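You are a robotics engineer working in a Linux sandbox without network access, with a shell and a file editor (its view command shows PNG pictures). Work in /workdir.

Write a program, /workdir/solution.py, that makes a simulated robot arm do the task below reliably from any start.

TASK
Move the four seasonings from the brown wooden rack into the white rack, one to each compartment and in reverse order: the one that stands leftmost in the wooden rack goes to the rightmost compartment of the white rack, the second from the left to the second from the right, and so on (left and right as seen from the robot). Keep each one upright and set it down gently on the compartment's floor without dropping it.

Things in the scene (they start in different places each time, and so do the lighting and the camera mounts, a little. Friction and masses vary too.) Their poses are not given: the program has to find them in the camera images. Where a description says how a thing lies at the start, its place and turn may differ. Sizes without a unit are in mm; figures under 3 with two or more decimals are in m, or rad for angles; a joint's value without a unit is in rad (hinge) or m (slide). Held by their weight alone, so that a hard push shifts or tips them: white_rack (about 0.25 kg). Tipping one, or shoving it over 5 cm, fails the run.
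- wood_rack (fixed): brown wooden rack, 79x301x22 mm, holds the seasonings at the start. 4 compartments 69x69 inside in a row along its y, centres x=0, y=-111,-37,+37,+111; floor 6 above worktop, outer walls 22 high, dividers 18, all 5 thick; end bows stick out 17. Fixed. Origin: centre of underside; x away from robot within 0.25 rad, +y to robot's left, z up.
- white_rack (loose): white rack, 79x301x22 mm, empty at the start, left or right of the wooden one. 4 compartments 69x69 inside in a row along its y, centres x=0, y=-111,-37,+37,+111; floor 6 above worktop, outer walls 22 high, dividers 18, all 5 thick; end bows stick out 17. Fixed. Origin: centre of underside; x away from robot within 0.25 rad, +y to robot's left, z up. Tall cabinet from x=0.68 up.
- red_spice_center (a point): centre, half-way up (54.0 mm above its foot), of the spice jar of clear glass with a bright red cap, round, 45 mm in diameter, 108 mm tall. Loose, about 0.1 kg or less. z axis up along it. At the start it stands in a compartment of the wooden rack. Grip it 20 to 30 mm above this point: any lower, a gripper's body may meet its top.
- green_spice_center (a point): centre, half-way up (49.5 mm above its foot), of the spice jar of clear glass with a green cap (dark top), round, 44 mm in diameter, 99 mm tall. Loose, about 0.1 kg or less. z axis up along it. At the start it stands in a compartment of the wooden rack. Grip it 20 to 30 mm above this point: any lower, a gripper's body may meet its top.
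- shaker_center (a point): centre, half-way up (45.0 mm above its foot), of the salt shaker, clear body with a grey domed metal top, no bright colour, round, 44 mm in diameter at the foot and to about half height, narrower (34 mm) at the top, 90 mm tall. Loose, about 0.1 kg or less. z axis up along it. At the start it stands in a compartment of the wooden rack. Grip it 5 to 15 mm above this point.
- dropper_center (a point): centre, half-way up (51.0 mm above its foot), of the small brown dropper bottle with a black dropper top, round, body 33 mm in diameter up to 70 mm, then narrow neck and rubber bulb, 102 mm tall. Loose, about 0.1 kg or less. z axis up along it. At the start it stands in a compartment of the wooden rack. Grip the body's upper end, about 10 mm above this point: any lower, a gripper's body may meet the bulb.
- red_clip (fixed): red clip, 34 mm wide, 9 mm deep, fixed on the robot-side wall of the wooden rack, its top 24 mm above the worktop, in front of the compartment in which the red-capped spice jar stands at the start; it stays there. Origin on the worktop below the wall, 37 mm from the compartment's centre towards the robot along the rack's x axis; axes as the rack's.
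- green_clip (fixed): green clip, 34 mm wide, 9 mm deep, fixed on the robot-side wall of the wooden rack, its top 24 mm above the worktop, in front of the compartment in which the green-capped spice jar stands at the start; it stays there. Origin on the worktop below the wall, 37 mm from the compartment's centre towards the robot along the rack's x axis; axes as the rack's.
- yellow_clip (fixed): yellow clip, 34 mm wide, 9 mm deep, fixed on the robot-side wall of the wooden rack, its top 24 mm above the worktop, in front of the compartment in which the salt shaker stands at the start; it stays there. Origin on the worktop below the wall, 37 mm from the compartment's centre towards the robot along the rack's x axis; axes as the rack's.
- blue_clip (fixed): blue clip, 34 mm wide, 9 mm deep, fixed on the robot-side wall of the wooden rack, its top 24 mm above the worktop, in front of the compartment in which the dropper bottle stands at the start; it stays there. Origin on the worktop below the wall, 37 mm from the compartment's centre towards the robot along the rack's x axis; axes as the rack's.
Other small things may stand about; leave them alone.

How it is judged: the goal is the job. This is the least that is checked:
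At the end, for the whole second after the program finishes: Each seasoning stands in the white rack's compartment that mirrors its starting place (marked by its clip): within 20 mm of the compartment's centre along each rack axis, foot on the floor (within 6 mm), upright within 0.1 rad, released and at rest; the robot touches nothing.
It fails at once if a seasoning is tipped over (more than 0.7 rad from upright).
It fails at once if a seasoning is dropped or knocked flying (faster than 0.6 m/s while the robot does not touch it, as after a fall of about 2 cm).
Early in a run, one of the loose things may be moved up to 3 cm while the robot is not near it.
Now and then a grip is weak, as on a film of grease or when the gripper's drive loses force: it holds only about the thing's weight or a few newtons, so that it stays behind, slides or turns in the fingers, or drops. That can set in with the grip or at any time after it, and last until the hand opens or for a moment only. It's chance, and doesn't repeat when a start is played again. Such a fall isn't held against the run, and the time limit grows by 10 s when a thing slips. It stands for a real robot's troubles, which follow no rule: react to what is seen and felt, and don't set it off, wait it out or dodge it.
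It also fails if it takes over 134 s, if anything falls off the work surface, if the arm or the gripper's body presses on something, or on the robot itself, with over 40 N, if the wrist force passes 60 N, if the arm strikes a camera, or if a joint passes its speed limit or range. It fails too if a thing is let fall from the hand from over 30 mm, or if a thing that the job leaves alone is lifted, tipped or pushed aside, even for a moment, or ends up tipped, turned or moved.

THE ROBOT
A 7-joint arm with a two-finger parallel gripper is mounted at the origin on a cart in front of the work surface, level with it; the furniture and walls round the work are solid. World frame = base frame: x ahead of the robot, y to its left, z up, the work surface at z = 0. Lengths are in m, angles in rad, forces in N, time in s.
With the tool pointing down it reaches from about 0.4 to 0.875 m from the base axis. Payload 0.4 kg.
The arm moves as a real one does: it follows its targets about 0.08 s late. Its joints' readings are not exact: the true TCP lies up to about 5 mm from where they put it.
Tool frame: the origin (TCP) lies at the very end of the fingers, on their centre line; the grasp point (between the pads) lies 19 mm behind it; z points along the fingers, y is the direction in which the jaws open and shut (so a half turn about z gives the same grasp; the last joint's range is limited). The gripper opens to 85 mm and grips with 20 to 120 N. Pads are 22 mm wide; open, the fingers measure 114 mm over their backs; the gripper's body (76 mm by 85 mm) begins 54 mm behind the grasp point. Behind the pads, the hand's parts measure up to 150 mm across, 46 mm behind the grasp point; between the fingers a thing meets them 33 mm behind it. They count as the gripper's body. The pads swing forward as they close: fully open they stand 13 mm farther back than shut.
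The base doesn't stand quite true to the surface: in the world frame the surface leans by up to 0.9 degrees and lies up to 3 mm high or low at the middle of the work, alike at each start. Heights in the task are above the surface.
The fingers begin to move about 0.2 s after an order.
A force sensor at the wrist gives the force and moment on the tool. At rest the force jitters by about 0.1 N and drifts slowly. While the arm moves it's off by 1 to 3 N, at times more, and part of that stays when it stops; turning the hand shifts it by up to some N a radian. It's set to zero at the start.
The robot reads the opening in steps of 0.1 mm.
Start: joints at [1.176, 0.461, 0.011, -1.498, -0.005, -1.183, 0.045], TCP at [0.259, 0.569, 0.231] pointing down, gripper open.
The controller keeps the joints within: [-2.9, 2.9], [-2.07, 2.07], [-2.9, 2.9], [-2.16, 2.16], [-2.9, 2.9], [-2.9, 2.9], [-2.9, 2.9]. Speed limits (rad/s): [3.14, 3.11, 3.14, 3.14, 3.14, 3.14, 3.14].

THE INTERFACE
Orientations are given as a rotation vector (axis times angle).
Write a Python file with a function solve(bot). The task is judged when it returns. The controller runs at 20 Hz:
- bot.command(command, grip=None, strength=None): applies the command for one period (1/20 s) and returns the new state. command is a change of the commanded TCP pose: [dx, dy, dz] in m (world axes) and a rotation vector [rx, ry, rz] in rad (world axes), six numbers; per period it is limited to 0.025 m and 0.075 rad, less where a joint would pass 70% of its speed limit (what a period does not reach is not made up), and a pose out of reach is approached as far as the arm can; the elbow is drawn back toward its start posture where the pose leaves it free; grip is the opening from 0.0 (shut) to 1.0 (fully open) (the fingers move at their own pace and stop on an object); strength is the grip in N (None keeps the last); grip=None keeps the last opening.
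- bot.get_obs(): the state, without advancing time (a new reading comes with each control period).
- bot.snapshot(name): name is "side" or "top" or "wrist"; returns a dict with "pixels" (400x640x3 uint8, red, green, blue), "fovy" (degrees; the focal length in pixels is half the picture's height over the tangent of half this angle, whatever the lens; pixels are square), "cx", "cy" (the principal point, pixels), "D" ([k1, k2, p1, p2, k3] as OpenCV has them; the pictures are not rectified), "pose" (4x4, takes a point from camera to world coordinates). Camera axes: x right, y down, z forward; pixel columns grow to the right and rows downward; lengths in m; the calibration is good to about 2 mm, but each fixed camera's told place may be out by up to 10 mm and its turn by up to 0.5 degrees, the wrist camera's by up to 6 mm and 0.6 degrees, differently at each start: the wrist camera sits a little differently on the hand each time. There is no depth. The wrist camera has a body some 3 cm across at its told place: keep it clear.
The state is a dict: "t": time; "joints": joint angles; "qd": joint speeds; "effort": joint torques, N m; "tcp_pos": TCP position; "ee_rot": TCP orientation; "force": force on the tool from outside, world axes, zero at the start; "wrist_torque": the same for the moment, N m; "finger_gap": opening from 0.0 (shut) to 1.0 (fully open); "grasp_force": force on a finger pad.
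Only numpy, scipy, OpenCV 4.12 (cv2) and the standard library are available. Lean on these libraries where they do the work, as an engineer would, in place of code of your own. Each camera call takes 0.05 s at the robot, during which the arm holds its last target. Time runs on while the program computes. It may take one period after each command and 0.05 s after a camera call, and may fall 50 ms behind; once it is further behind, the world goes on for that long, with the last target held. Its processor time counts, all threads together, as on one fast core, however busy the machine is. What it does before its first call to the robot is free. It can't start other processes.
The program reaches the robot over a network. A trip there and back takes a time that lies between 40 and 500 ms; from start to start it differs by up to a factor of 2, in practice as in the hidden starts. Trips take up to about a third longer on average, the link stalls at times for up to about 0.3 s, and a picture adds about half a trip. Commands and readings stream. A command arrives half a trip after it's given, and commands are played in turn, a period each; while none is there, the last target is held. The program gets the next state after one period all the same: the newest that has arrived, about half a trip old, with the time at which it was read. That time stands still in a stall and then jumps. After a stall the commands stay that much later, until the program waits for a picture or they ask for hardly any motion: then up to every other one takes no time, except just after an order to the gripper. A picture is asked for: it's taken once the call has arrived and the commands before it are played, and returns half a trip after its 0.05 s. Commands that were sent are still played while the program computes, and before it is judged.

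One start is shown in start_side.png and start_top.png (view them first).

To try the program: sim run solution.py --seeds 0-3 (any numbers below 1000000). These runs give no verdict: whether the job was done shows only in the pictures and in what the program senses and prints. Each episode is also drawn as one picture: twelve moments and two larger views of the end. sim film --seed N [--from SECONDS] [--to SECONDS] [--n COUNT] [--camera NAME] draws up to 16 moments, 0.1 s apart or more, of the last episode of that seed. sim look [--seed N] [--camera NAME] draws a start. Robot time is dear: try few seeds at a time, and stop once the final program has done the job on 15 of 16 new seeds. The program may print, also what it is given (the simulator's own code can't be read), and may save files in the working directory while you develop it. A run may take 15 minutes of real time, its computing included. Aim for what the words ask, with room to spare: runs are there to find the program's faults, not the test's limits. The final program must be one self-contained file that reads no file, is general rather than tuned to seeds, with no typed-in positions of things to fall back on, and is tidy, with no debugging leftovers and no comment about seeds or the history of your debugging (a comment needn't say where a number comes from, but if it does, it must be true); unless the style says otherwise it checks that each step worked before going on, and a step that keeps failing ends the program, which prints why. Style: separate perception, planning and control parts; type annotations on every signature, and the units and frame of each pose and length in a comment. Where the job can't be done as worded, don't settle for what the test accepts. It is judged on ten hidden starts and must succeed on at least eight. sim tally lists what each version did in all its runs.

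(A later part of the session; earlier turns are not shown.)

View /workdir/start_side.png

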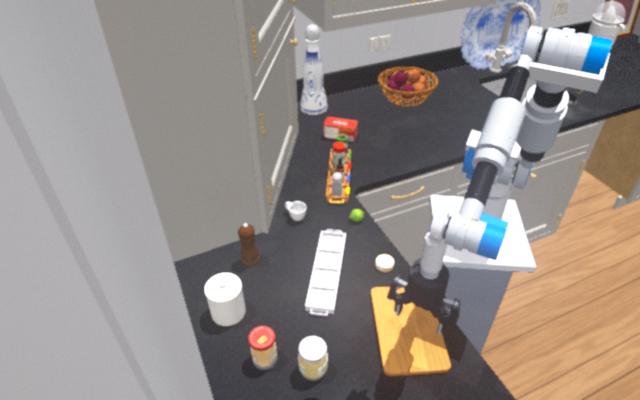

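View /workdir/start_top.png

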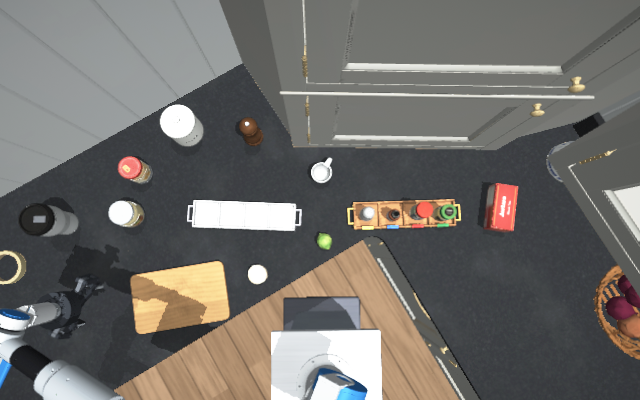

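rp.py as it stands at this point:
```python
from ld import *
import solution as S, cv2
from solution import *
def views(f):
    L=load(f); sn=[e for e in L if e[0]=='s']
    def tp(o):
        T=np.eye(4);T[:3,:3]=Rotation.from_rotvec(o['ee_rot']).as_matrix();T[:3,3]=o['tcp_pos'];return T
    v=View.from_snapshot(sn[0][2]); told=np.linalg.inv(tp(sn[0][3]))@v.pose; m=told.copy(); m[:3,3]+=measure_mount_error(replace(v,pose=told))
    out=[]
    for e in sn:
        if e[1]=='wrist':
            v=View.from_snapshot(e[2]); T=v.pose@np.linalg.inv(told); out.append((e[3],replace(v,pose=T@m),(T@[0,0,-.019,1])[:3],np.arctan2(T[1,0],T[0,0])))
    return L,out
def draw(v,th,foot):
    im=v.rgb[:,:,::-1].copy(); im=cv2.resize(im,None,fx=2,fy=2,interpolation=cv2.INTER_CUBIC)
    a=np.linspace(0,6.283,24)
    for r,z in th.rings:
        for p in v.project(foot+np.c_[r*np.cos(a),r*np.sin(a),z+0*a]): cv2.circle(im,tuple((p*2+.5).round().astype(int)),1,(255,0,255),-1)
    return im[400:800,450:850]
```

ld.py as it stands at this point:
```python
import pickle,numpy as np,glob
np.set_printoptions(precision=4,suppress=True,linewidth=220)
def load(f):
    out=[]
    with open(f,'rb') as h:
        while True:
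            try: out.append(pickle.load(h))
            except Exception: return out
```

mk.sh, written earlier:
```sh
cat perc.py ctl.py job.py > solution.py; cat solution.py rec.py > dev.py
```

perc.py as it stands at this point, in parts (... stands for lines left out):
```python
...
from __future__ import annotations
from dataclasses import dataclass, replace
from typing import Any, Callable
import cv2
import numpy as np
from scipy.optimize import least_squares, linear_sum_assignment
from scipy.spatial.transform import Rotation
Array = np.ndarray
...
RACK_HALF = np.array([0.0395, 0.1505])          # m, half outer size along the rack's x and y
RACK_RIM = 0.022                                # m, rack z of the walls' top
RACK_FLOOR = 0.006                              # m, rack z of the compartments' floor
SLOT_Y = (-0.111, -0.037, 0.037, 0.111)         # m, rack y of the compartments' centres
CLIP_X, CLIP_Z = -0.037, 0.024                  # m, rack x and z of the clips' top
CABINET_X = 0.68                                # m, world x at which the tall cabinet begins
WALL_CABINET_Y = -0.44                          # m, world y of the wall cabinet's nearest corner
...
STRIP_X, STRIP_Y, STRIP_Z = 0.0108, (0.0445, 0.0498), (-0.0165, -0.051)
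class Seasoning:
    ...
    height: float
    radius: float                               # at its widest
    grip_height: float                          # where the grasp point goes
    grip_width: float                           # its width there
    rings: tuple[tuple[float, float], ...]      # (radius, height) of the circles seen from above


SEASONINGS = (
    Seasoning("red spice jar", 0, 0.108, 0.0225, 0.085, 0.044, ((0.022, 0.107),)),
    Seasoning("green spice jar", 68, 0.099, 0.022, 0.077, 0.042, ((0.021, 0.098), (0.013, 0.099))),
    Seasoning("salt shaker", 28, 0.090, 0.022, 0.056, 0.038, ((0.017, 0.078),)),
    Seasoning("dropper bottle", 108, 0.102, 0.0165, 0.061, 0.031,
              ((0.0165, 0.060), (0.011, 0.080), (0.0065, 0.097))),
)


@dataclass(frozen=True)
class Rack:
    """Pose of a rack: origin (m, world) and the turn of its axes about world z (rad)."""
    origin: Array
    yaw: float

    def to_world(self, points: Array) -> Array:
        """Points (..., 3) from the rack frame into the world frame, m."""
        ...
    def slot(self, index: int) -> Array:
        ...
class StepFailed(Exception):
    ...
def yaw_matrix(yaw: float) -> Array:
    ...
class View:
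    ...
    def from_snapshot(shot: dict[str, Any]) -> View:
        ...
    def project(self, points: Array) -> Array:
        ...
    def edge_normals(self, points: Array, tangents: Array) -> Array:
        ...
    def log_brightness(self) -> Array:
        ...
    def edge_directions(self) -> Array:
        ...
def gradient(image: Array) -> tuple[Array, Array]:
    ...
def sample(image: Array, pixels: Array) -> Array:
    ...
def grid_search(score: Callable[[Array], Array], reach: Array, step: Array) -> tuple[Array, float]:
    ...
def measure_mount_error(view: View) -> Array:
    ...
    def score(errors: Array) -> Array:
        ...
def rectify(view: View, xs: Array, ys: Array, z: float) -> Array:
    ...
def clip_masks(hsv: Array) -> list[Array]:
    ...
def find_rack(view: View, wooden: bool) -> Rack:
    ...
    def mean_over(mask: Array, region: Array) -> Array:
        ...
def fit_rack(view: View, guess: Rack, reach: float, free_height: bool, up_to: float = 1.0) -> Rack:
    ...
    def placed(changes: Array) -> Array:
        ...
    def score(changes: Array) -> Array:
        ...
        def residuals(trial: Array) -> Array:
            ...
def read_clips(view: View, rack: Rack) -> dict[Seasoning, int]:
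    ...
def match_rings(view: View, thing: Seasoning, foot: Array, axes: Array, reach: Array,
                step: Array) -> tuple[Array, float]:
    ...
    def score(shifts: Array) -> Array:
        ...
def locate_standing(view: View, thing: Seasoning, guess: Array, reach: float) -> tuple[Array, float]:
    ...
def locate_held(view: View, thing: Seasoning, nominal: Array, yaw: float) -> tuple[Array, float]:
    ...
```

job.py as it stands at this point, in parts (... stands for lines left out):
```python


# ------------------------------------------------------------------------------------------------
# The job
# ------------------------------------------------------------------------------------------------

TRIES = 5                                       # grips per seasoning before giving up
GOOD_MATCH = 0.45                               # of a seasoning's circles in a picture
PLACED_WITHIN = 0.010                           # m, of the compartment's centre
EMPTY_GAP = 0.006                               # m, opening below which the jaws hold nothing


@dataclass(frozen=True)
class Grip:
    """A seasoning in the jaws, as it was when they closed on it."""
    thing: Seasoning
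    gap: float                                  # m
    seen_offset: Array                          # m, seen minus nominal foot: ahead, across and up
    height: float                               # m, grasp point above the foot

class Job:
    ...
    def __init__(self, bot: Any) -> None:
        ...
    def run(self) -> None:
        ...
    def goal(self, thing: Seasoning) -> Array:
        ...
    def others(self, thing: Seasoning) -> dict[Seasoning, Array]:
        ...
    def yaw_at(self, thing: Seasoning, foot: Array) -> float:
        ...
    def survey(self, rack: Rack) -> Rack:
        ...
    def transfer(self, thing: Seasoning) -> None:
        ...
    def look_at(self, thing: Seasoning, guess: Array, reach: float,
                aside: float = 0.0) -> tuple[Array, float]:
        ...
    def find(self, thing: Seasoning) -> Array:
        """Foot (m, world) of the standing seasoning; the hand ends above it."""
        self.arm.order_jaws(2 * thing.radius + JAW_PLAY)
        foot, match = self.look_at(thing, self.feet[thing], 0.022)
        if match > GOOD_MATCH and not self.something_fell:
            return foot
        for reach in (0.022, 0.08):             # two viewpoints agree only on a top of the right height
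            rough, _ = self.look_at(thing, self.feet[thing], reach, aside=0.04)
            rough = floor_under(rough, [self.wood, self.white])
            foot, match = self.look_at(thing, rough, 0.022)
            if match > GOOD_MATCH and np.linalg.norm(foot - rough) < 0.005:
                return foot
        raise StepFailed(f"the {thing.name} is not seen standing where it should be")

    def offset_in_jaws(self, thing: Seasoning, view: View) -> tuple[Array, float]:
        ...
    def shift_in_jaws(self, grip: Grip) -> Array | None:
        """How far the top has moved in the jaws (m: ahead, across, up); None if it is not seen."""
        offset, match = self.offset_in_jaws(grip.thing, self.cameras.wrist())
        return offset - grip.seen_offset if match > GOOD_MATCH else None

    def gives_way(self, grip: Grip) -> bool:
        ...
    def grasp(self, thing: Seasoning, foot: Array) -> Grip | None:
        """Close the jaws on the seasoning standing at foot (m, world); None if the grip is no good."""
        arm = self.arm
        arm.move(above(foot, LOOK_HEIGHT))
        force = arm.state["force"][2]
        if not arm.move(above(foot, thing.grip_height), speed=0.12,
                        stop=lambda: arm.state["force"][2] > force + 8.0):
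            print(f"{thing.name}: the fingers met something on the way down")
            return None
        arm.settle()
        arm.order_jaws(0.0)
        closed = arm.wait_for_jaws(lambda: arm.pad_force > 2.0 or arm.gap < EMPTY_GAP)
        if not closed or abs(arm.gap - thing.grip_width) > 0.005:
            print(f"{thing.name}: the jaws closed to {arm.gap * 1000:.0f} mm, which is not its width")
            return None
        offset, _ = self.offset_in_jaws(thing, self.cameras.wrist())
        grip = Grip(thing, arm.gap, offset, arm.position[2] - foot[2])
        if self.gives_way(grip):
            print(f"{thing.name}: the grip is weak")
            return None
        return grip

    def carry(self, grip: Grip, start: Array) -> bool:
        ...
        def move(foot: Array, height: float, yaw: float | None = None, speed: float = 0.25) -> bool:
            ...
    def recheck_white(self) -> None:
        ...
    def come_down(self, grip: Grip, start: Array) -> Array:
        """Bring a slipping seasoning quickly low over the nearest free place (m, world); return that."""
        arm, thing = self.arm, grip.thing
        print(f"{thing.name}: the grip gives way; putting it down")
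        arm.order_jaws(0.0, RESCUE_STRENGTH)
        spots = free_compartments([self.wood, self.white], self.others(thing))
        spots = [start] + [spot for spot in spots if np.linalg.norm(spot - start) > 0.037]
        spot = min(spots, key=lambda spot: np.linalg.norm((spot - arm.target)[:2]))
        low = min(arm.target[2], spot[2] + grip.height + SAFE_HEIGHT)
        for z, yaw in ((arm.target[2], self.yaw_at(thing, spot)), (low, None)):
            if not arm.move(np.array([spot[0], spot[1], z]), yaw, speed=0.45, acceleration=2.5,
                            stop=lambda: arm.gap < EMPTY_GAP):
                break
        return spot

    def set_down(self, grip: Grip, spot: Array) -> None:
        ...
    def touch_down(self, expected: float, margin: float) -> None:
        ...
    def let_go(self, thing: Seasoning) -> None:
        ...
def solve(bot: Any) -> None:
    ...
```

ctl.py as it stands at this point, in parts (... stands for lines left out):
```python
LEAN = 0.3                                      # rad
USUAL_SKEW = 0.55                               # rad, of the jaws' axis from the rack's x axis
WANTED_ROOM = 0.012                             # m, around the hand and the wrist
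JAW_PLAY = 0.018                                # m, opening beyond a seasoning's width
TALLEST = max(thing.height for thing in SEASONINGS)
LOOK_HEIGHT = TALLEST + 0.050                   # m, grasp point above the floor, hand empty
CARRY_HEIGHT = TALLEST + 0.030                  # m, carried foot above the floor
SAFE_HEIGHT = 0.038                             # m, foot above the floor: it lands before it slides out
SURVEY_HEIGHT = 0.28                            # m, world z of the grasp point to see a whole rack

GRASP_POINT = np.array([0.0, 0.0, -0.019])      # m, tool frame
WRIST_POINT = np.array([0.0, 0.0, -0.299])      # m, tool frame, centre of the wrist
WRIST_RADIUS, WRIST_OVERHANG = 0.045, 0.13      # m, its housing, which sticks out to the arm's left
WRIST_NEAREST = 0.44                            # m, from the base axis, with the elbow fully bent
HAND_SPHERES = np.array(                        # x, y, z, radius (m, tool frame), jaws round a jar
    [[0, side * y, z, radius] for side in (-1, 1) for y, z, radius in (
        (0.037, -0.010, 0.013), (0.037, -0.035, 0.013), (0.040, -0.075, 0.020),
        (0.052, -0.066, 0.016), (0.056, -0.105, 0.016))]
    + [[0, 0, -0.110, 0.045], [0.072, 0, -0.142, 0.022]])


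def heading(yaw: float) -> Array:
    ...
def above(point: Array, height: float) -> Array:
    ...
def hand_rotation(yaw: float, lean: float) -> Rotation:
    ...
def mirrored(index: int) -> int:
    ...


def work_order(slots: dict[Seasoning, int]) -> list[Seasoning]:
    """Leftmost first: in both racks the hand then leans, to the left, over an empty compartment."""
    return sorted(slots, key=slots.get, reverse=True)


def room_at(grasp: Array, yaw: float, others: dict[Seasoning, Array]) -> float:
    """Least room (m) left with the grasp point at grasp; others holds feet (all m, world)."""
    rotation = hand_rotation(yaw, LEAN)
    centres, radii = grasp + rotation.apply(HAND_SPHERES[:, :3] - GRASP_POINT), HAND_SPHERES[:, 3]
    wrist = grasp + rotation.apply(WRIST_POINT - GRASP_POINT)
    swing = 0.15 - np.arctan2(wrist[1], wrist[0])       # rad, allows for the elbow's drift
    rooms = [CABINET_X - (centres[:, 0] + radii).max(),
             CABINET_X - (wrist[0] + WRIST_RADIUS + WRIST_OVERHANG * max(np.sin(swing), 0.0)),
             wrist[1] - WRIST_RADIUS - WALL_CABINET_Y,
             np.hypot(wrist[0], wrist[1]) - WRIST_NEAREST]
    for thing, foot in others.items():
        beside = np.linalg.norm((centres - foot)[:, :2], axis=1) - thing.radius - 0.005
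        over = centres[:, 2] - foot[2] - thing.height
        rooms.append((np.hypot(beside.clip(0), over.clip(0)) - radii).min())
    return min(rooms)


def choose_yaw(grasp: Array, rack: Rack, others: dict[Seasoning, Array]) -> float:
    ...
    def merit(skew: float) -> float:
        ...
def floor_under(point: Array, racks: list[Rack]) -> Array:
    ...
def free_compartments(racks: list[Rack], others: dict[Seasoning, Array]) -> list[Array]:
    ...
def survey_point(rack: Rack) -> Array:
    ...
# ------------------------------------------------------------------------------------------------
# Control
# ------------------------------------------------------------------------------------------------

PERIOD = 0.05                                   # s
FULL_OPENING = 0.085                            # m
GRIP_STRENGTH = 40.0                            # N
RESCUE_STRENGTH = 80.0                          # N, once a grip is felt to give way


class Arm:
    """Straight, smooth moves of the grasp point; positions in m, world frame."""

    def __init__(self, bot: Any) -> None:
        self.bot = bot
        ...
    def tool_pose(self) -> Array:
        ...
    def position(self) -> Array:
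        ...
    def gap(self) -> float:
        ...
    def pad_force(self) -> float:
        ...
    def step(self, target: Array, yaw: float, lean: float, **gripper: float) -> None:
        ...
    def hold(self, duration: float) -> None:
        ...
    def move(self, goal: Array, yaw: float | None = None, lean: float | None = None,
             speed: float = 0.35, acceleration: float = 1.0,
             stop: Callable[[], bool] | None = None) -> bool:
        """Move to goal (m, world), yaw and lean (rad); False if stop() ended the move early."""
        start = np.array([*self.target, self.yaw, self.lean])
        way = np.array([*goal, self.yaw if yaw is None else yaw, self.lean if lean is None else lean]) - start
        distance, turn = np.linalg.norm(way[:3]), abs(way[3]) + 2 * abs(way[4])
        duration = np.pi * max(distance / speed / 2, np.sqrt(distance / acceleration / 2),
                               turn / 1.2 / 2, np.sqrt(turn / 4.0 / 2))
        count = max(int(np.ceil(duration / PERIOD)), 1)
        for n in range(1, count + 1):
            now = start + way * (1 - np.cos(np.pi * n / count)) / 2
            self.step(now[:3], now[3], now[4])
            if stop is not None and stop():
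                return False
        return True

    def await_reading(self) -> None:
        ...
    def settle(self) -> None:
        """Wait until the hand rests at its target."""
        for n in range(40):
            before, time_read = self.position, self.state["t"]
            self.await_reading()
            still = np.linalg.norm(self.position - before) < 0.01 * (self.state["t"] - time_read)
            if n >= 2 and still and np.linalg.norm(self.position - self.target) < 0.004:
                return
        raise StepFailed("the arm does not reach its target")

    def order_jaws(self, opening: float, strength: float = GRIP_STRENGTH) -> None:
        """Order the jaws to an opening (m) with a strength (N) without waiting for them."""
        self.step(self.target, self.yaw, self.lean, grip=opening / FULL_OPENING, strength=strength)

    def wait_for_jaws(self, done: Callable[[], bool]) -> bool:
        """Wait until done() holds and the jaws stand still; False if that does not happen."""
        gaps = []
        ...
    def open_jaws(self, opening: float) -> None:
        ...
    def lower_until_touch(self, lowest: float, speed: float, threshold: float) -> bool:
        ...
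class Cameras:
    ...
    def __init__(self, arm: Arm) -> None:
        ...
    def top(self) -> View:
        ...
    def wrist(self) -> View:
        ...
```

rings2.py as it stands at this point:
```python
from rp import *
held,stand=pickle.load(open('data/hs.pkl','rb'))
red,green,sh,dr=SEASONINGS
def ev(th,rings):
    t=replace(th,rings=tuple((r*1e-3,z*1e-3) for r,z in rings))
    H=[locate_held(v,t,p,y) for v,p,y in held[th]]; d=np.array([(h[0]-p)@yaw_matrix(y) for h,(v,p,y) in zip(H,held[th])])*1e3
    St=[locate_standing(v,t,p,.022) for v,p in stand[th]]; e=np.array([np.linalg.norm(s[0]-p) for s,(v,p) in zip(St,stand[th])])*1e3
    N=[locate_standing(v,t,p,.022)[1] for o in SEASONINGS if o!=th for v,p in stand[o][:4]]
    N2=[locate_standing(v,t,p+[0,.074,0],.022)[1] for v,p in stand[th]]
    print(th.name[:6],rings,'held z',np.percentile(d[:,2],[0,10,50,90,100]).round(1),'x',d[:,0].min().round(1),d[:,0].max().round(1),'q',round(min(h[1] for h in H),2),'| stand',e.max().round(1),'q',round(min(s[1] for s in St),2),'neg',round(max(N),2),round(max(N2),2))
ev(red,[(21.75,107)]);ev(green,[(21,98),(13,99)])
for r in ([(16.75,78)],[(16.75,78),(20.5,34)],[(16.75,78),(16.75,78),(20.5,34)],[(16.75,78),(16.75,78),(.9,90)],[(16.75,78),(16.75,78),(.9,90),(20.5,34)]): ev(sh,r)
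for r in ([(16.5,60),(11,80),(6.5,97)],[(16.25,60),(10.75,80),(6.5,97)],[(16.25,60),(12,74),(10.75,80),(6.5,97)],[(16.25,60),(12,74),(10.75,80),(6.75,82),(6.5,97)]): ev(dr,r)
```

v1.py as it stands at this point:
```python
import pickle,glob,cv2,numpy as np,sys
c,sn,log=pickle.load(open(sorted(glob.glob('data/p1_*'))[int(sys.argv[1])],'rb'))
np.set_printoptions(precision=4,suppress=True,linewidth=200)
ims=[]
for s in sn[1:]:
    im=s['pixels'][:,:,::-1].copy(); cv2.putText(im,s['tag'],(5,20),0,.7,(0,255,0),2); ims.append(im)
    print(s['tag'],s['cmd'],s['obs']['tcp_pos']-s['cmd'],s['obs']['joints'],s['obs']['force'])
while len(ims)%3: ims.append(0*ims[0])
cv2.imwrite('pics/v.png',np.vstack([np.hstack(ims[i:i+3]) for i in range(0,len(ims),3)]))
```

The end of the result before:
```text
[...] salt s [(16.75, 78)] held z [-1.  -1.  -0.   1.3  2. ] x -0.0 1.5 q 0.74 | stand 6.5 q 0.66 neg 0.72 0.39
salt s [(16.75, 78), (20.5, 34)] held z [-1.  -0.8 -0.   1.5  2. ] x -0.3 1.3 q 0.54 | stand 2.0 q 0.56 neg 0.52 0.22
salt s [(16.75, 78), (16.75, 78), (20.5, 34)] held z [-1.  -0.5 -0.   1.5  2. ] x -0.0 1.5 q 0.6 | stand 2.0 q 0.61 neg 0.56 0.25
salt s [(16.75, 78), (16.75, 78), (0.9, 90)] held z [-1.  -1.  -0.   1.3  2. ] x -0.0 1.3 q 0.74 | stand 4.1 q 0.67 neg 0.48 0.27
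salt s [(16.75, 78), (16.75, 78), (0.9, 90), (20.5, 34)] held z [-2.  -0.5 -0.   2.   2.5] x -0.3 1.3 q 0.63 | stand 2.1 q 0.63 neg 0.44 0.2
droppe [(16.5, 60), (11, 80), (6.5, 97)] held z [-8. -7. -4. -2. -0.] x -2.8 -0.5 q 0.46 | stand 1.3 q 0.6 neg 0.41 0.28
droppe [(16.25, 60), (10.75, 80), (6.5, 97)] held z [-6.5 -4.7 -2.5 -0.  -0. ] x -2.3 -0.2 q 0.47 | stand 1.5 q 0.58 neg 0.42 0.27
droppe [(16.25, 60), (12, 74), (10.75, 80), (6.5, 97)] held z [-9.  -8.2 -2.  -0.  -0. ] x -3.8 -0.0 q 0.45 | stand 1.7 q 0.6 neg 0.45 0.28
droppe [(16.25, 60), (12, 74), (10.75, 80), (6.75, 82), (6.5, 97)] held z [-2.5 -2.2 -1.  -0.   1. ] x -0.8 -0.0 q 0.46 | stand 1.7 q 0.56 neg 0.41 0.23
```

```bash
cd /workdir; python3 - <<'E'
s=open('perc.py').read()
a=s.index("SEASONINGS = ("); b=s.index("@dataclass(frozen=True)\nclass Rack")
s=s[:a]+'''SEASONINGS = (
    Seasoning("red spice jar", 0, 0.108, 0.0225, 0.085, 0.044, ((0.02175, 0.107),)),
    Seasoning("green spice jar", 68, 0.099, 0.022, 0.077, 0.042, ((0.021, 0.098), (0.013, 0.099))),
    Seasoning("salt shaker", 28, 0.090, 0.022, 0.056, 0.037,
              ((0.0205, 0.034), (0.01675, 0.078), (0.0009, 0.090))),
    Seasoning("dropper bottle", 108, 0.102, 0.0165, 0.061, 0.031,
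              ((0.01625, 0.060), (0.012, 0.074), (0.01075, 0.080), (0.00675, 0.082), (0.0065, 0.097))),
)


'''+s[b:]
open('perc.py','w').write(s)
s=open('ctl.py').read()
s=s.replace("""        distance, turn = np.linalg.norm(way[:3]), abs(way[3]) + 2 * abs(way[4])
""","""        swing = np.arctan2(goal[1], goal[0]) - np.arctan2(start[1], start[0])
        distance = np.linalg.norm(way[:3])
        turn = abs(way[3] - swing) + abs(way[4])                # rad, about what the wrist has to do
        turn = max(turn, abs(way[3]) + abs(way[4]))
""")
s=s.replace("self.target) < 0.004:","self.target) < 0.006:")
open('ctl.py','w').write(s)
s=open('job.py').read()
s=s.replace("GOOD_MATCH = 0.45                               # of a seasoning's circles in a picture\n","GOOD_MATCH = 0.42                               # of a standing seasoning's circles in a picture\nHELD_MATCH = 0.33                               # of a held one's, which the fingers shade\n")
s=s.replace("grip.seen_offset if match > GOOD_MATCH","grip.seen_offset if match > HELD_MATCH")
s=s.replace("""            if match > GOOD_MATCH and np.linalg.norm(foot - rough) < 0.005:
""","""            another = any(np.linalg.norm(foot - other) < 0.03 for other in self.others(thing).values())
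            if match > GOOD_MATCH and np.linalg.norm(foot - rough) < 0.005 and not another:
""")
open('job.py','w').write(s)
E
sh mk.sh; python3 - <<'E'
import pickle,solution
from rp import *
W=None
src=open('rings2.py').read().split("ev(red")[0]
h,st=pickle.load(open('data/hs.pkl','rb')); m={t.name:t for t in SEASONINGS}
pickle.dump(({m[k.name]:v for k,v in h.items()},{m[k.name]:v for k,v in st.items()}),open('data/hs.pkl','wb'))
exec(src); ev(sh,[(20.5,34),(16.75,78),(.9,90)])
E
mv data/r_* old; sim run dev.py --seeds 16-23 | grep -v -e 'in place, [012] mm' -e drawn
```

```text
salt s [(20.5, 34), (16.75, 78), (0.9, 90)] held z [-2.  -1.  -0.   2.   3.5] x -0.5 1.3 q 0.61 | stand 6.9 q 0.55 neg 0.39 0.21
seed 16: ran (68.98 s, 1.41 s of it while the program computed)
  peaks (forces smoothed over 0.04 s; joint_speed as a share of its limit): {'wrist_N': 15.99, 'joint_speed': 0.48}
  printed:
    FILE data/r_1799222469135362.pkl
    12.9   racks [ 0.514 -0.192  0.001] -0.08 [0.536 0.178 0.002] 0.18 moved [-0.195  0.936  0.   ]
    36.7 dropper bottle: the grip gives way; putting it down
    40.7   shift dropper bottle [0.75 0.   8.  ]
    67.5 All four seasonings stand in the white rack.
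    67.5 {'stand': 0.65, 'held': 0.52}
seed 17: ran (62.88 s, 1.2 s of it while the program computed)
  peaks (forces smoothed over 0.04 s; joint_speed as a share of its limit): {'wrist_N': 15.23, 'joint_speed': 0.56}
  printed:
    FILE data/r_1799222469176169.pkl
    15.9   racks [0.523 0.182 0.003] -0.07 [ 0.466 -0.256  0.001] 0.05 moved [-0.106  1.238  0.   ]
    61.5 All four seasonings stand in the white rack.
    61.5 {'stand': 0.68, 'held': 0.64}
seed 18: ran (66.0 s, 1.33 s of it while the program computed)
  peaks (forces smoothed over 0.04 s; joint_speed as a share of its limit): {'wrist_N': 9.09, 'joint_speed': 0.46}
  printed:
    FILE data/r_1799222469337593.pkl
    14.6   racks [ 0.53  -0.222  0.002] -0.21 [0.496 0.278 0.003] 0.04 moved [ 0.122  0.115 -0.   ]
    64.5 All four seasonings stand in the white rack.
    64.5 {'stand': 0.65, 'held': 0.55}
seed 19: ran (73.09 s, 1.07 s of it while the program computed)
  peaks (forces smoothed over 0.04 s; joint_speed as a share of its limit): {'wrist_N': 20.07, 'joint_speed': 0.45}
  printed:
    FILE data/r_1799222469325352.pkl
    11.0 salt shaker: the grip gives way; putting it down
    11.3   shift salt shaker [-0.  -0.5 -3. ]
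    13.2   shift salt shaker [ 0.5  -0.25 -3.  ]
    21.0   racks [ 0.475 -0.239  0.002] -0.22 [0.501 0.303 0.003] 0.02 moved [18.121 10.206 -0.   ]
    71.6 All four seasonings stand in the white rack.
    71.6 {'stand': 0.59, 'held': 0.57}
seed 20: ran (61.21 s, 1.1 s of it while the program computed)
  peaks (forces smoothed over 0.04 s; joint_speed as a share of its limit): {'wrist_N': 14.0, 'joint_speed': 0.51}
  printed:
    FILE data/r_1799222563347955.pkl
    13.4   racks [ 0.553 -0.208  0.001] 0.02 [0.598 0.234 0.003] 0.25 moved [ 1.56   1.158 -0.   ]
    59.8 All four seasonings stand in the white rack.
    59.8 {'stand': 0.66, 'held': 0.53}
seed 21: ran (61.38 s, 1.13 s of it while the program computed)
  peaks (forces smoothed over 0.04 s; joint_speed as a share of its limit): {'wrist_N': 13.91, 'joint_speed': 0.47}
  printed:
    FILE data/r_1799222571013816.pkl
    15.0   racks [0.532 0.183 0.002] -0.2 [ 0.581 -0.209  0.002] -0.19 moved [-0.814  1.493  0.   ]
    48.6 salt shaker: in place, 6 mm from the centre
    60.0 All four seasonings stand in the white rack.
    60.0 {'stand': 0.64, 'held': 0.63}
seed 22: ran (60.47 s, 1.06 s of it while the program computed)
  peaks (forces smoothed over 0.04 s; joint_speed as a share of its limit): {'wrist_N': 19.39, 'joint_speed': 0.51}
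  printed:
    FILE data/r_1799222590826990.pkl
    13.1   racks [ 0.545 -0.15   0.002] 0.09 [0.613 0.204 0.003] 0.18 moved [ 16.583 -10.812   0.   ]
    59.0 All four seasonings stand in the white rack.
    59.0 {'stand': 0.71, 'held': 0.57}
seed 23: ran (69.11 s, 1.21 s of it while the program computed)
  peaks (forces smoothed over 0.04 s; joint_speed as a share of its limit): {'wrist_N': 10.39, 'joint_speed': 0.53}
  printed:
    FILE data/r_1799222593281811.pkl
    11.9 green spice jar: the grip is weak
    19.8   racks [0.577 0.163 0.002] -0.19 [ 0.486 -0.287  0.001] -0.14 moved [1.242 2.066 0.   ]
    46.3   shift salt shaker [-1.25  0.25 -3.5 ]
    49.6   shift salt shaker [-1.75 -0.   -5.5 ]
    53.5   shift salt shaker [-1.5 -0.  -5. ]
    55.3 salt shaker: in place, 4 mm from the centre
    67.7 All four seasonings stand in the white rack.
    67.7 {'stand': 0.5, 'held': 0.56}
8 run
```

```bash
cd /workdir; cat > ev.py <<'E'
from ld import *
import sys
def show(f,a,b,st=1):
    L=load(glob.glob('*/r_*'+f+'*')[0]); print(f)
    for n,e in enumerate(L):
        o=e[3]
        if a<o['t']<b and (n%st==0 or e[0]=='s' or e[2]): print(round(o['t'],2),o['tcp_pos'],round(o['finger_gap']*85,2),round(o['grasp_force'],1),o['force'].round(1),(e[2] or '') if e[0]=='c' else 'SNAP')
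if __name__=='__main__': show(sys.argv[1],*map(float,sys.argv[2:4]),*map(int,sys.argv[4:]))
E
python3 ev.py 135362 36.3 41.5 2; python3 ev.py 325352 10.2 12 ; python3 ev.py 281811 11.2 12.5 2; python3 ev.py 281811 45.6 46.6
```

```text
135362
36.33 [ 0.5171 -0.2323  0.06  ] 30.46 39.6 [-0.2  0.7 -0.5] 
36.43 [ 0.518  -0.2325  0.0611] 30.46 39.6 [-0.5  0.9 -0.8] 
36.55 [ 0.5184 -0.2326  0.0615] 30.46 39.6 [-0.7  0.9 -0.7] SNAP
36.65 [ 0.5188 -0.2328  0.0619] 30.66 33.2 [-0.6  1.  -0.9] 
36.75 [ 0.5184 -0.2331  0.0631] 31.46 7.2 [-0.7  0.8 -1.3] {'grip': 0.0, 'strength': 80.0}
36.85 [ 0.5192 -0.233   0.0675] 31.46 6.8 [-1.   1.  -0.8] 
36.95 [ 0.5198 -0.233   0.0686] 31.46 6.7 [-0.8  0.8 -0.9] 
37.12 [ 0.5198 -0.233   0.0686] 31.46 6.7 [-0.6  0.7 -0.8] SNAP
37.27 [ 0.5199 -0.233   0.0686] 31.46 6.7 [-0.8  0.7 -0.7] 
37.37 [ 0.5204 -0.2331  0.0687] 31.46 6.7 [-0.5  0.4 -0.9] 
37.47 [ 0.5216 -0.2332  0.068 ] 31.46 6.7 [-0.1  0.7 -0.9] 
37.57 [ 0.5218 -0.2333  0.0654] 31.46 6.7 [-0.4  0.6 -0.7] 
37.67 [ 0.5217 -0.2334  0.0624] 31.46 6.7 [-0.4  0.8 -0.1] 
37.69 [ 0.5215 -0.2334  0.0616] 31.46 6.7 [-0.7  1.3  0.2] 
37.69 [ 0.5215 -0.2334  0.0616] 31.46 6.7 [-0.7  1.3  0.2] 
37.97 [ 0.5197 -0.2331  0.057 ] 31.46 6.7 [-0.6  0.4 -0.4] 
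38.07 [ 0.5198 -0.2331  0.0562] 31.46 6.7 [-0.5  0.5 -0.5] 
38.17 [ 0.5195 -0.2331  0.055 ] 31.46 6.7 [-0.8  0.4 -0.8] 
38.27 [ 0.5194 -0.2331  0.0543] 31.46 6.7 [-0.8  0.5 -0.7] 
38.37 [ 0.5195 -0.2331  0.0539] 31.46 6.7 [-0.9  0.9 -0.7] 
38.47 [ 0.5195 -0.2331  0.0534] 31.46 6.7 [-0.9  0.7 -0.7] 
38.57 [ 0.5195 -0.2329  0.0528] 31.46 6.7 [-0.6  0.5 -0.6] 
38.67 [ 0.5195 -0.2329  0.0522] 31.46 6.7 [-0.6  1.  -0.6] 
38.77 [ 0.5194 -0.233   0.0516] 31.46 6.7 [-0.6  0.8 -0.6] 
38.87 [ 0.5194 -0.233   0.0511] 31.46 6.7 [-0.8  1.  -1. ] 
38.97 [ 0.5194 -0.233   0.0506] 31.46 6.8 [-0.9  0.7  0.4] 
39.07 [ 0.5195 -0.2331  0.0502] 31.46 6.7 [-0.9  0.8  0.6] 
39.17 [ 0.5196 -0.233   0.0497] 31.46 6.7 [-1.2  0.6  1. ] 
39.27 [ 0.5196 -0.233   0.0492] 31.46 6.7 [-1.   0.7  0.5] 
39.37 [ 0.5195 -0.2329  0.0486] 31.46 6.7 [-0.9  0.9  0.8] 
39.47 [ 0.5195 -0.2329  0.0481] 31.46 6.7 [-0.5  0.8  0.8] 
39.57 [ 0.5195 -0.2329  0.0475] 31.46 6.7 [-1.   0.7  0.5] 
39.67 [ 0.5195 -0.2329  0.047 ] 31.46 6.7 [-0.7  0.8  0.5] 
39.77 [ 0.5195 -0.2328  0.0465] 31.46 6.7 [-0.8  0.6  0.6] 
39.87 [ 0.5195 -0.2328  0.0459] 31.46 6.7 [-0.7  0.7  0.6] 
39.9 [ 0.5195 -0.2328  0.0458] 31.46 6.7 [-0.7  0.7  0.4] 
40.07 [ 0.5194 -0.2328  0.0449] 31.46 6.7 [-0.3  0.6  0.5] 
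40.17 [ 0.5195 -0.2328  0.0447] 31.46 6.7 [-0.5  0.8  0.6] 
40.27 [ 0.5195 -0.2327  0.0445] 31.46 6.7 [-0.9  0.8  0.8] 
40.37 [ 0.5196 -0.2327  0.0441] 31.46 6.7 [-0.6  0.9  1.1] 
40.47 [ 0.5196 -0.2327  0.0435] 31.46 6.7 [-0.6  0.4  0.9] 
40.57 [ 0.5196 -0.2327  0.0429] 31.46 6.7 [-0.4  0.7  0.7] 
40.67 [ 0.5195 -0.2326  0.0424] 31.57 6.7 [-0.1  0.8  0.7] 
40.85 [ 0.5192 -0.2333  0.0421] 31.57 6.6 [-0.3  0.6 -0.1] SNAP
40.95 [ 0.5191 -0.2335  0.0421] 31.57 6.4 [ 0.   0.7 -0.4] {'grip': 0.6, 'strength': 40.0}
41.0 [ 0.5191 -0.2336  0.0421] 31.57 6.4 [-0.2  0.5 -0.6] 
41.1 [ 0.5191 -0.2334  0.0422] 31.57 6.4 [-0.2  0.7 -0.5] 
41.2 [ 0.5192 -0.2332  0.0422] 38.6 0.0 [-0.5  0.8 -0.4] 
41.3 [ 0.5193 -0.233   0.0423] 50.77 0.0 [-0.4  0.6 -0.1] 
41.4 [ 0.5193 -0.233   0.0423] 50.97 0.0 [-0.4  0.8 -0.1] 
325352
10.25 [ 0.5014 -0.1365  0.0452] 62.03 0.0 [-0.3 -0.2 -0.2] 
10.3 [ 0.5013 -0.1365  0.045 ] 62.03 0.0 [ 0.  -0.5 -0.1] 
10.35 [ 0.5012 -0.1366  0.0449] 57.4 0.0 [ 0.1 -0.5 -0.3] 
10.4 [ 0.5011 -0.1367  0.0447] 50.16 0.0 [ 0.1 -0.5 -0.5] 
10.45 [ 0.5011 -0.1367  0.0446] 42.72 0.0 [ 0.1 -0.3 -0.1] 
10.5 [ 0.5012 -0.1371  0.0448] 36.69 39.2 [ 1.2  0.  10.6] 
10.55 [ 0.5012 -0.1371  0.045 ] 36.59 39.4 [-0.5  0.8  4.7] 
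10.6 [ 0.5013 -0.1371  0.045 ] 36.59 39.4 [-1.3  1.1  4.6] 
10.65 [ 0.5013 -0.1371  0.045 ] 36.59 39.4 [-1.   1.1  5. ] 
10.7 [ 0.5015 -0.1373  0.0451] 36.59 38.5 [-1.2  1.4  7.2] 
10.75 [ 0.5016 -0.1373  0.0452] 36.59 37.7 [-1.3  1.2  6.9] 
10.89 [ 0.5016 -0.1373  0.0452] 37.19 24.9 [-1.1  1.   6.3] SNAP
10.94 [ 0.5016 -0.1373  0.0452] 37.19 24.8 [-0.9  1.   6.1] 
10.99 [ 0.5016 -0.1374  0.0453] 37.19 24.7 [-0.9  0.9  5.9] 
11.04 [ 0.5016 -0.1374  0.0455] 37.19 23.1 [-0.8  0.6  3.6] 
11.09 [ 0.5014 -0.1373  0.0467] 37.19 17.1 [0.4 0.5 2.8] {'grip': 0.0, 'strength': 80.0}
11.14 [ 0.5003 -0.1371  0.0489] 34.38 78.9 [-0.8 -0.  -1.1] 
11.19 [ 0.5005 -0.1369  0.0511] 34.38 78.9 [ 0.   0.1 -0.3] 
11.24 [ 0.501  -0.1368  0.0524] 34.38 78.9 [ 0.4 -0.4 -0.4] 
11.29 [ 0.5012 -0.1369  0.053 ] 34.38 78.9 [ 0.2  0.1 -1. ] 
11.34 [ 0.5012 -0.137   0.0532] 34.38 78.9 [ 0.2 -0.  -1.4] 
11.47 [ 0.5013 -0.1373  0.0535] 34.38 78.9 [ 0.  -0.1 -1.2] SNAP
11.53 [ 0.5013 -0.1373  0.0536] 34.38 78.9 [-0.1  0.1 -1.3] 
11.57 [ 0.5013 -0.1373  0.0537] 34.38 78.9 [ 0.2  0.1 -1.1] 
11.62 [ 0.5013 -0.1373  0.0537] 34.38 78.9 [ 0.   0.1 -1.1] 
11.68 [ 0.5014 -0.1374  0.0538] 34.38 78.9 [ 0.  -0.1 -1.4] 
11.72 [ 0.5015 -0.1371  0.0536] 34.38 78.9 [-0.1 -0.1 -1.1] 
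11.78 [ 0.5017 -0.1365  0.0534] 34.38 78.9 [ 0.3 -0.2 -1.4] 
11.82 [ 0.5021 -0.1359  0.0532] 34.38 78.9 [ 0.4 -0.3 -1.3] 
11.88 [ 0.5025 -0.1354  0.053 ] 34.38 78.9 [ 0.1 -0.6 -1.2] 
11.93 [ 0.5025 -0.1351  0.0527] 34.38 78.9 [ 0.1 -0.  -1.1] 
11.97 [ 0.5024 -0.1351  0.0524] 34.38 78.9 [-0.3 -0.2 -1.2] 
281811
11.23 [0.6049 0.2707 0.0675] 62.03 0.0 [-1.4 -0.6  0.3] 
11.33 [0.605  0.2707 0.0674] 62.03 0.0 [-1.5 -0.8  0.7] {'grip': 0.0, 'strength': 40.0}
11.43 [0.6051 0.2708 0.0673] 62.03 0.0 [-1.  -0.6  0.6] 
11.53 [0.6049 0.2707 0.0669] 61.42 0.0 [-1.  -0.9  0.7] 
11.63 [0.6048 0.2706 0.0667] 47.65 0.0 [-1.3 -0.9  0.4] 
11.73 [0.6052 0.2706 0.0669] 42.02 41.1 [-1.6  0.2  7.2] 
11.83 [0.6053 0.2705 0.0668] 42.02 41.2 [-3.   0.1  9.6] 
11.93 [0.6053 0.2707 0.0665] 42.42 21.4 [-0.8 -0.8  1.9] 
12.05 [0.6048 0.2707 0.066 ] 42.82 4.6 [-1.1 -0.6  0.4] SNAP
12.1 [0.6047 0.2707 0.0659] 42.82 4.5 [-0.9 -0.5  0.8] {'grip': 0.7294117647058823, 'strength': 40.0}
12.2 [0.6047 0.2707 0.0659] 42.82 4.4 [-1.1 -0.7  1. ] 
12.3 [0.6046 0.2707 0.0661] 43.13 0.3 [-1.3 -0.6  0.1] 
12.4 [0.6048 0.2707 0.0669] 57.1 0.0 [-1.  -0.6  0.6] 
281811
45.62 [0.5697 0.1174 0.0474] 36.89 39.1 [-0.7  0.5  7.3] 
45.74 [0.5697 0.1174 0.0474] 36.89 39.2 [-0.5  0.3  6. ] SNAP
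45.79 [0.5697 0.1174 0.0474] 36.89 39.2 [-0.5  0.3  5.9] 
45.84 [0.5697 0.1174 0.0474] 36.89 39.2 [-0.6  0.3  6.2] 
45.89 [0.5697 0.1175 0.0474] 36.89 39.3 [-0.3  0.3  6.5] 
45.94 [0.5691 0.1172 0.0475] 36.89 39.4 [-0.1 -0.8  1.9] 
45.99 [0.567  0.1164 0.0481] 36.89 39.5 [-1.9 -1.8 -1.7] 
46.04 [0.5661 0.1159 0.0502] 36.89 39.5 [-0.6 -0.7 -2.2] 
46.09 [0.5662 0.116  0.0532] 36.89 39.5 [-2.  -1.1 -0.8] 
46.14 [0.5672 0.1165 0.056 ] 36.89 39.5 [-1.2 -1.5 -0.5] 
46.19 [0.5682 0.1171 0.0577] 36.89 39.5 [-0.9 -0.7 -1.1] 
46.24 [0.5686 0.1173 0.0585] 36.89 39.5 [-1.4 -0.6 -1.3] 
46.29 [0.5688 0.1175 0.0588] 36.89 39.5 [-1.4 -0.6 -1.4] 
46.41 [0.569  0.1176 0.0592] 36.89 39.5 [-1.6 -0.6 -1.2] SNAP
46.46 [0.5692 0.1177 0.0593] 36.89 39.5 [-1.4 -0.7 -1.4] 
46.51 [0.5692 0.1177 0.0596] 36.89 39.5 [-1.4 -0.8 -1.4] 
46.56 [0.569  0.1176 0.0605] 36.89 39.5 [-1.2 -0.9 -1.8]
```

```bash
cd /workdir; python3 - <<'E'
s=open('perc.py').read()
s=s.replace("""0.090, 0.022, 0.056, 0.037,
              ((0.0205, 0.034), (0.01675, 0.078), (0.0009, 0.090))),""","""0.090, 0.022, 0.051, 0.040,    # the dome's edge counts double
              ((0.0205, 0.034), (0.01675, 0.078), (0.01675, 0.078), (0.0009, 0.090))),""")
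open('perc.py','w').write(s)
s=open('ctl.py').read()
s=s.replace("RESCUE_STRENGTH = 80.0                          # N, once a grip is felt to give way\n","")
s=s.replace('''    def order_jaws(self, opening: float, strength: float = GRIP_STRENGTH) -> None:
        """Order the jaws to an opening (m) with a strength (N) without waiting for them."""''','''    def order_jaws(self, opening: float) -> None:
        """Order the jaws to an opening (m) without waiting for them."""''').replace("strength=strength)","strength=GRIP_STRENGTH)")
s=s.replace("WRIST_NEAREST = 0.44                            # m, from the base axis, with the elbow fully bent\n","""SHOULDER = np.array([0.0, 0.0, 0.273])          # m, world
WRIST_NEAREST = 0.442                           # m, from the shoulder, with the elbow almost fully bent
""")
s=s.replace('''def room_at(''','''def wrist_at(grasp: Array, yaw: float, lean: float) -> Array:
    """The wrist's centre (m, world) for the grasp point (m, world), a yaw and a lean (rad)."""
    return grasp + hand_rotation(yaw, lean).apply(WRIST_POINT - GRASP_POINT)


def within_reach(grasp: Array, yaw: float, lean: float) -> Array:
    """The grasp point (m, world), moved away from the robot if the elbow cannot bend that far."""
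    x, y, z = wrist_at(grasp, yaw, lean) - SHOULDER
    least_x = np.sqrt(max(WRIST_NEAREST ** 2 - y * y - z * z, 0.0))
    return grasp + np.array([max(least_x - x, 0.0), 0.0, 0.0])


def room_at(''')
s=s.replace("""    rotation = hand_rotation(yaw, LEAN)
    centres, radii = grasp + rotation.apply(HAND_SPHERES[:, :3] - GRASP_POINT), HAND_SPHERES[:, 3]
    wrist = grasp + rotation.apply(WRIST_POINT - GRASP_POINT)
""","""    centres = grasp + hand_rotation(yaw, LEAN).apply(HAND_SPHERES[:, :3] - GRASP_POINT)
    radii, wrist = HAND_SPHERES[:, 3], wrist_at(grasp, yaw, LEAN)
""").replace("np.hypot(wrist[0], wrist[1]) - WRIST_NEAREST","np.linalg.norm(wrist - SHOULDER) - WRIST_NEAREST")
s=s.replace("self.step(now[:3], now[3], now[4])","self.step(within_reach(now[:3], now[3], now[4]), now[3], now[4])")
open('ctl.py','w').write(s)
s=open('job.py').read()
s=s.replace("        arm.order_jaws(0.0, RESCUE_STRENGTH)\n","")
a=s.index("        low = min(arm.target[2]"); b=s.index("        return spot\n")
s=s[:a]+'''        legs = [(min(arm.target[2], spot[2] + grip.height + SAFE_HEIGHT), None)]
        if np.linalg.norm((spot - arm.target)[:2]) > 0.005:
            legs.insert(0, (arm.target[2], self.yaw_at(thing, spot)))
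        for z, yaw in legs:
            if not arm.move(np.array([spot[0], spot[1], z]), yaw, speed=0.45, acceleration=2.5,
                            stop=lambda: arm.gap < EMPTY_GAP):
                break
'''+s[b:]
s=s.replace("abs(arm.gap - thing.grip_width) > 0.005","abs(arm.gap - thing.grip_width) > 0.006")
open('job.py','w').write(s)
E
sh mk.sh; for s in $(seq 100 159); do echo $s $(sim look --seed $s --camera top | cut -d' ' -f2); done > looks.txt
cat > scr.py <<'E'
from rp import *
top=pickle.load(open(sorted(glob.glob('data/p0_*'))[0],'rb'))['top']
g=lambda im: cv2.cvtColor(im,cv2.COLOR_RGB2GRAY)
sift=cv2.SIFT_create(); mask=np.zeros((400,640),'u1'); mask[100:150,280:520]=255; mask[250:400,130:500]=255; mask[100:260,0:170]=255; mask[160:240,490:540]=255
k0,d0=sift.detectAndCompute(g(top['pixels']),mask); ims=[]
for l in open('looks.txt'):
    sd,f=l.split(); im=cv2.imread(f)[:,:,::-1].copy()
    v=View.from_snapshot({**top,'pixels':im})
    try: a,b=find_rack(v,True),find_rack(v,False); sl=read_clips(v,a)
    except StepFailed as e: print(sd,'FAIL',e); continue
    k1,d1=sift.detectAndCompute(g(im),None); m=[x for x,y in cv2.BFMatcher().knnMatch(d1,d0,k=2) if x.distance<.75*y.distance]
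    H,_=cv2.estimateAffinePartial2D(np.float32([k1[x.queryIdx].pt for x in m]),np.float32([k0[x.trainIdx].pt for x in m]))
    v2=View.from_snapshot({**top,'pixels':cv2.warpAffine(im,H,(640,400))}); a2,b2=find_rack(v2,True),find_rack(v2,False)
    rm=[]
    for r in (a2,b2):
        rm.append(min(room_at(above(r.slot(i),.056),choose_yaw(above(r.slot(i),.056),r,o),o) for i in range(4) for o in [{SEASONINGS[0]:r.slot(i-1)} if i else {}]))
    if min(rm)<.009 or max(a2.origin[0],b2.origin[0])<.49: print(sd,a2.origin[:2],round(a2.yaw,2),b2.origin[:2],round(b2.yaw,2),np.array(rm)*1e3)
    o=v.rgb[:,:,::-1].copy()
    for r in (a,b): cv2.polylines(o,[(v.project(r.to_world(np.c_[RACK_HALF*np.array([[1,-1],[1,1],[-1,1],[-1,-1]]),[.022]*4]))).round().astype('i4')],True,(255,0,255))
    for t,i in sl.items(): cv2.circle(o,tuple(v.project(a.to_world([-.062,SLOT_Y[i],.02])).round().astype(int)),4,[(0,0,255),(0,255,0),(0,255,255),(255,100,0)][SEASONINGS.index(t)],-1)
    ims.append(o[140:265,140:500])
ims+=[0*ims[0]]*(60-len(ims))
cv2.imwrite('pics/v.png',np.vstack([np.hstack(ims[i:i+5]) for i in range(0,60,5)]))
E
python3 scr.py
```

View /workdir/pics/v.png

```text
108 [0.62  0.138] -0.06 [ 0.516 -0.246] 0.21 [ 8.3091 12.3913]
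109 [ 0.456 -0.214] -0.09 [0.464 0.222] 0.03 [13.4365 19.9505]
110 [ 0.592 -0.17 ] 0.03 [0.624 0.286] 0.09 [19.9505  0.9886]
116 [0.46  0.198] 0.24 [ 0.484 -0.234] 0.03 [14.1445 13.8588]
127 [0.484 0.238] 0.21 [ 0.488 -0.21 ] 0.15 [19.9505 12.6309]
156 [ 0.488 -0.222] -0.21 [0.48 0.19] 0.12 [19.9505 19.9505]
```

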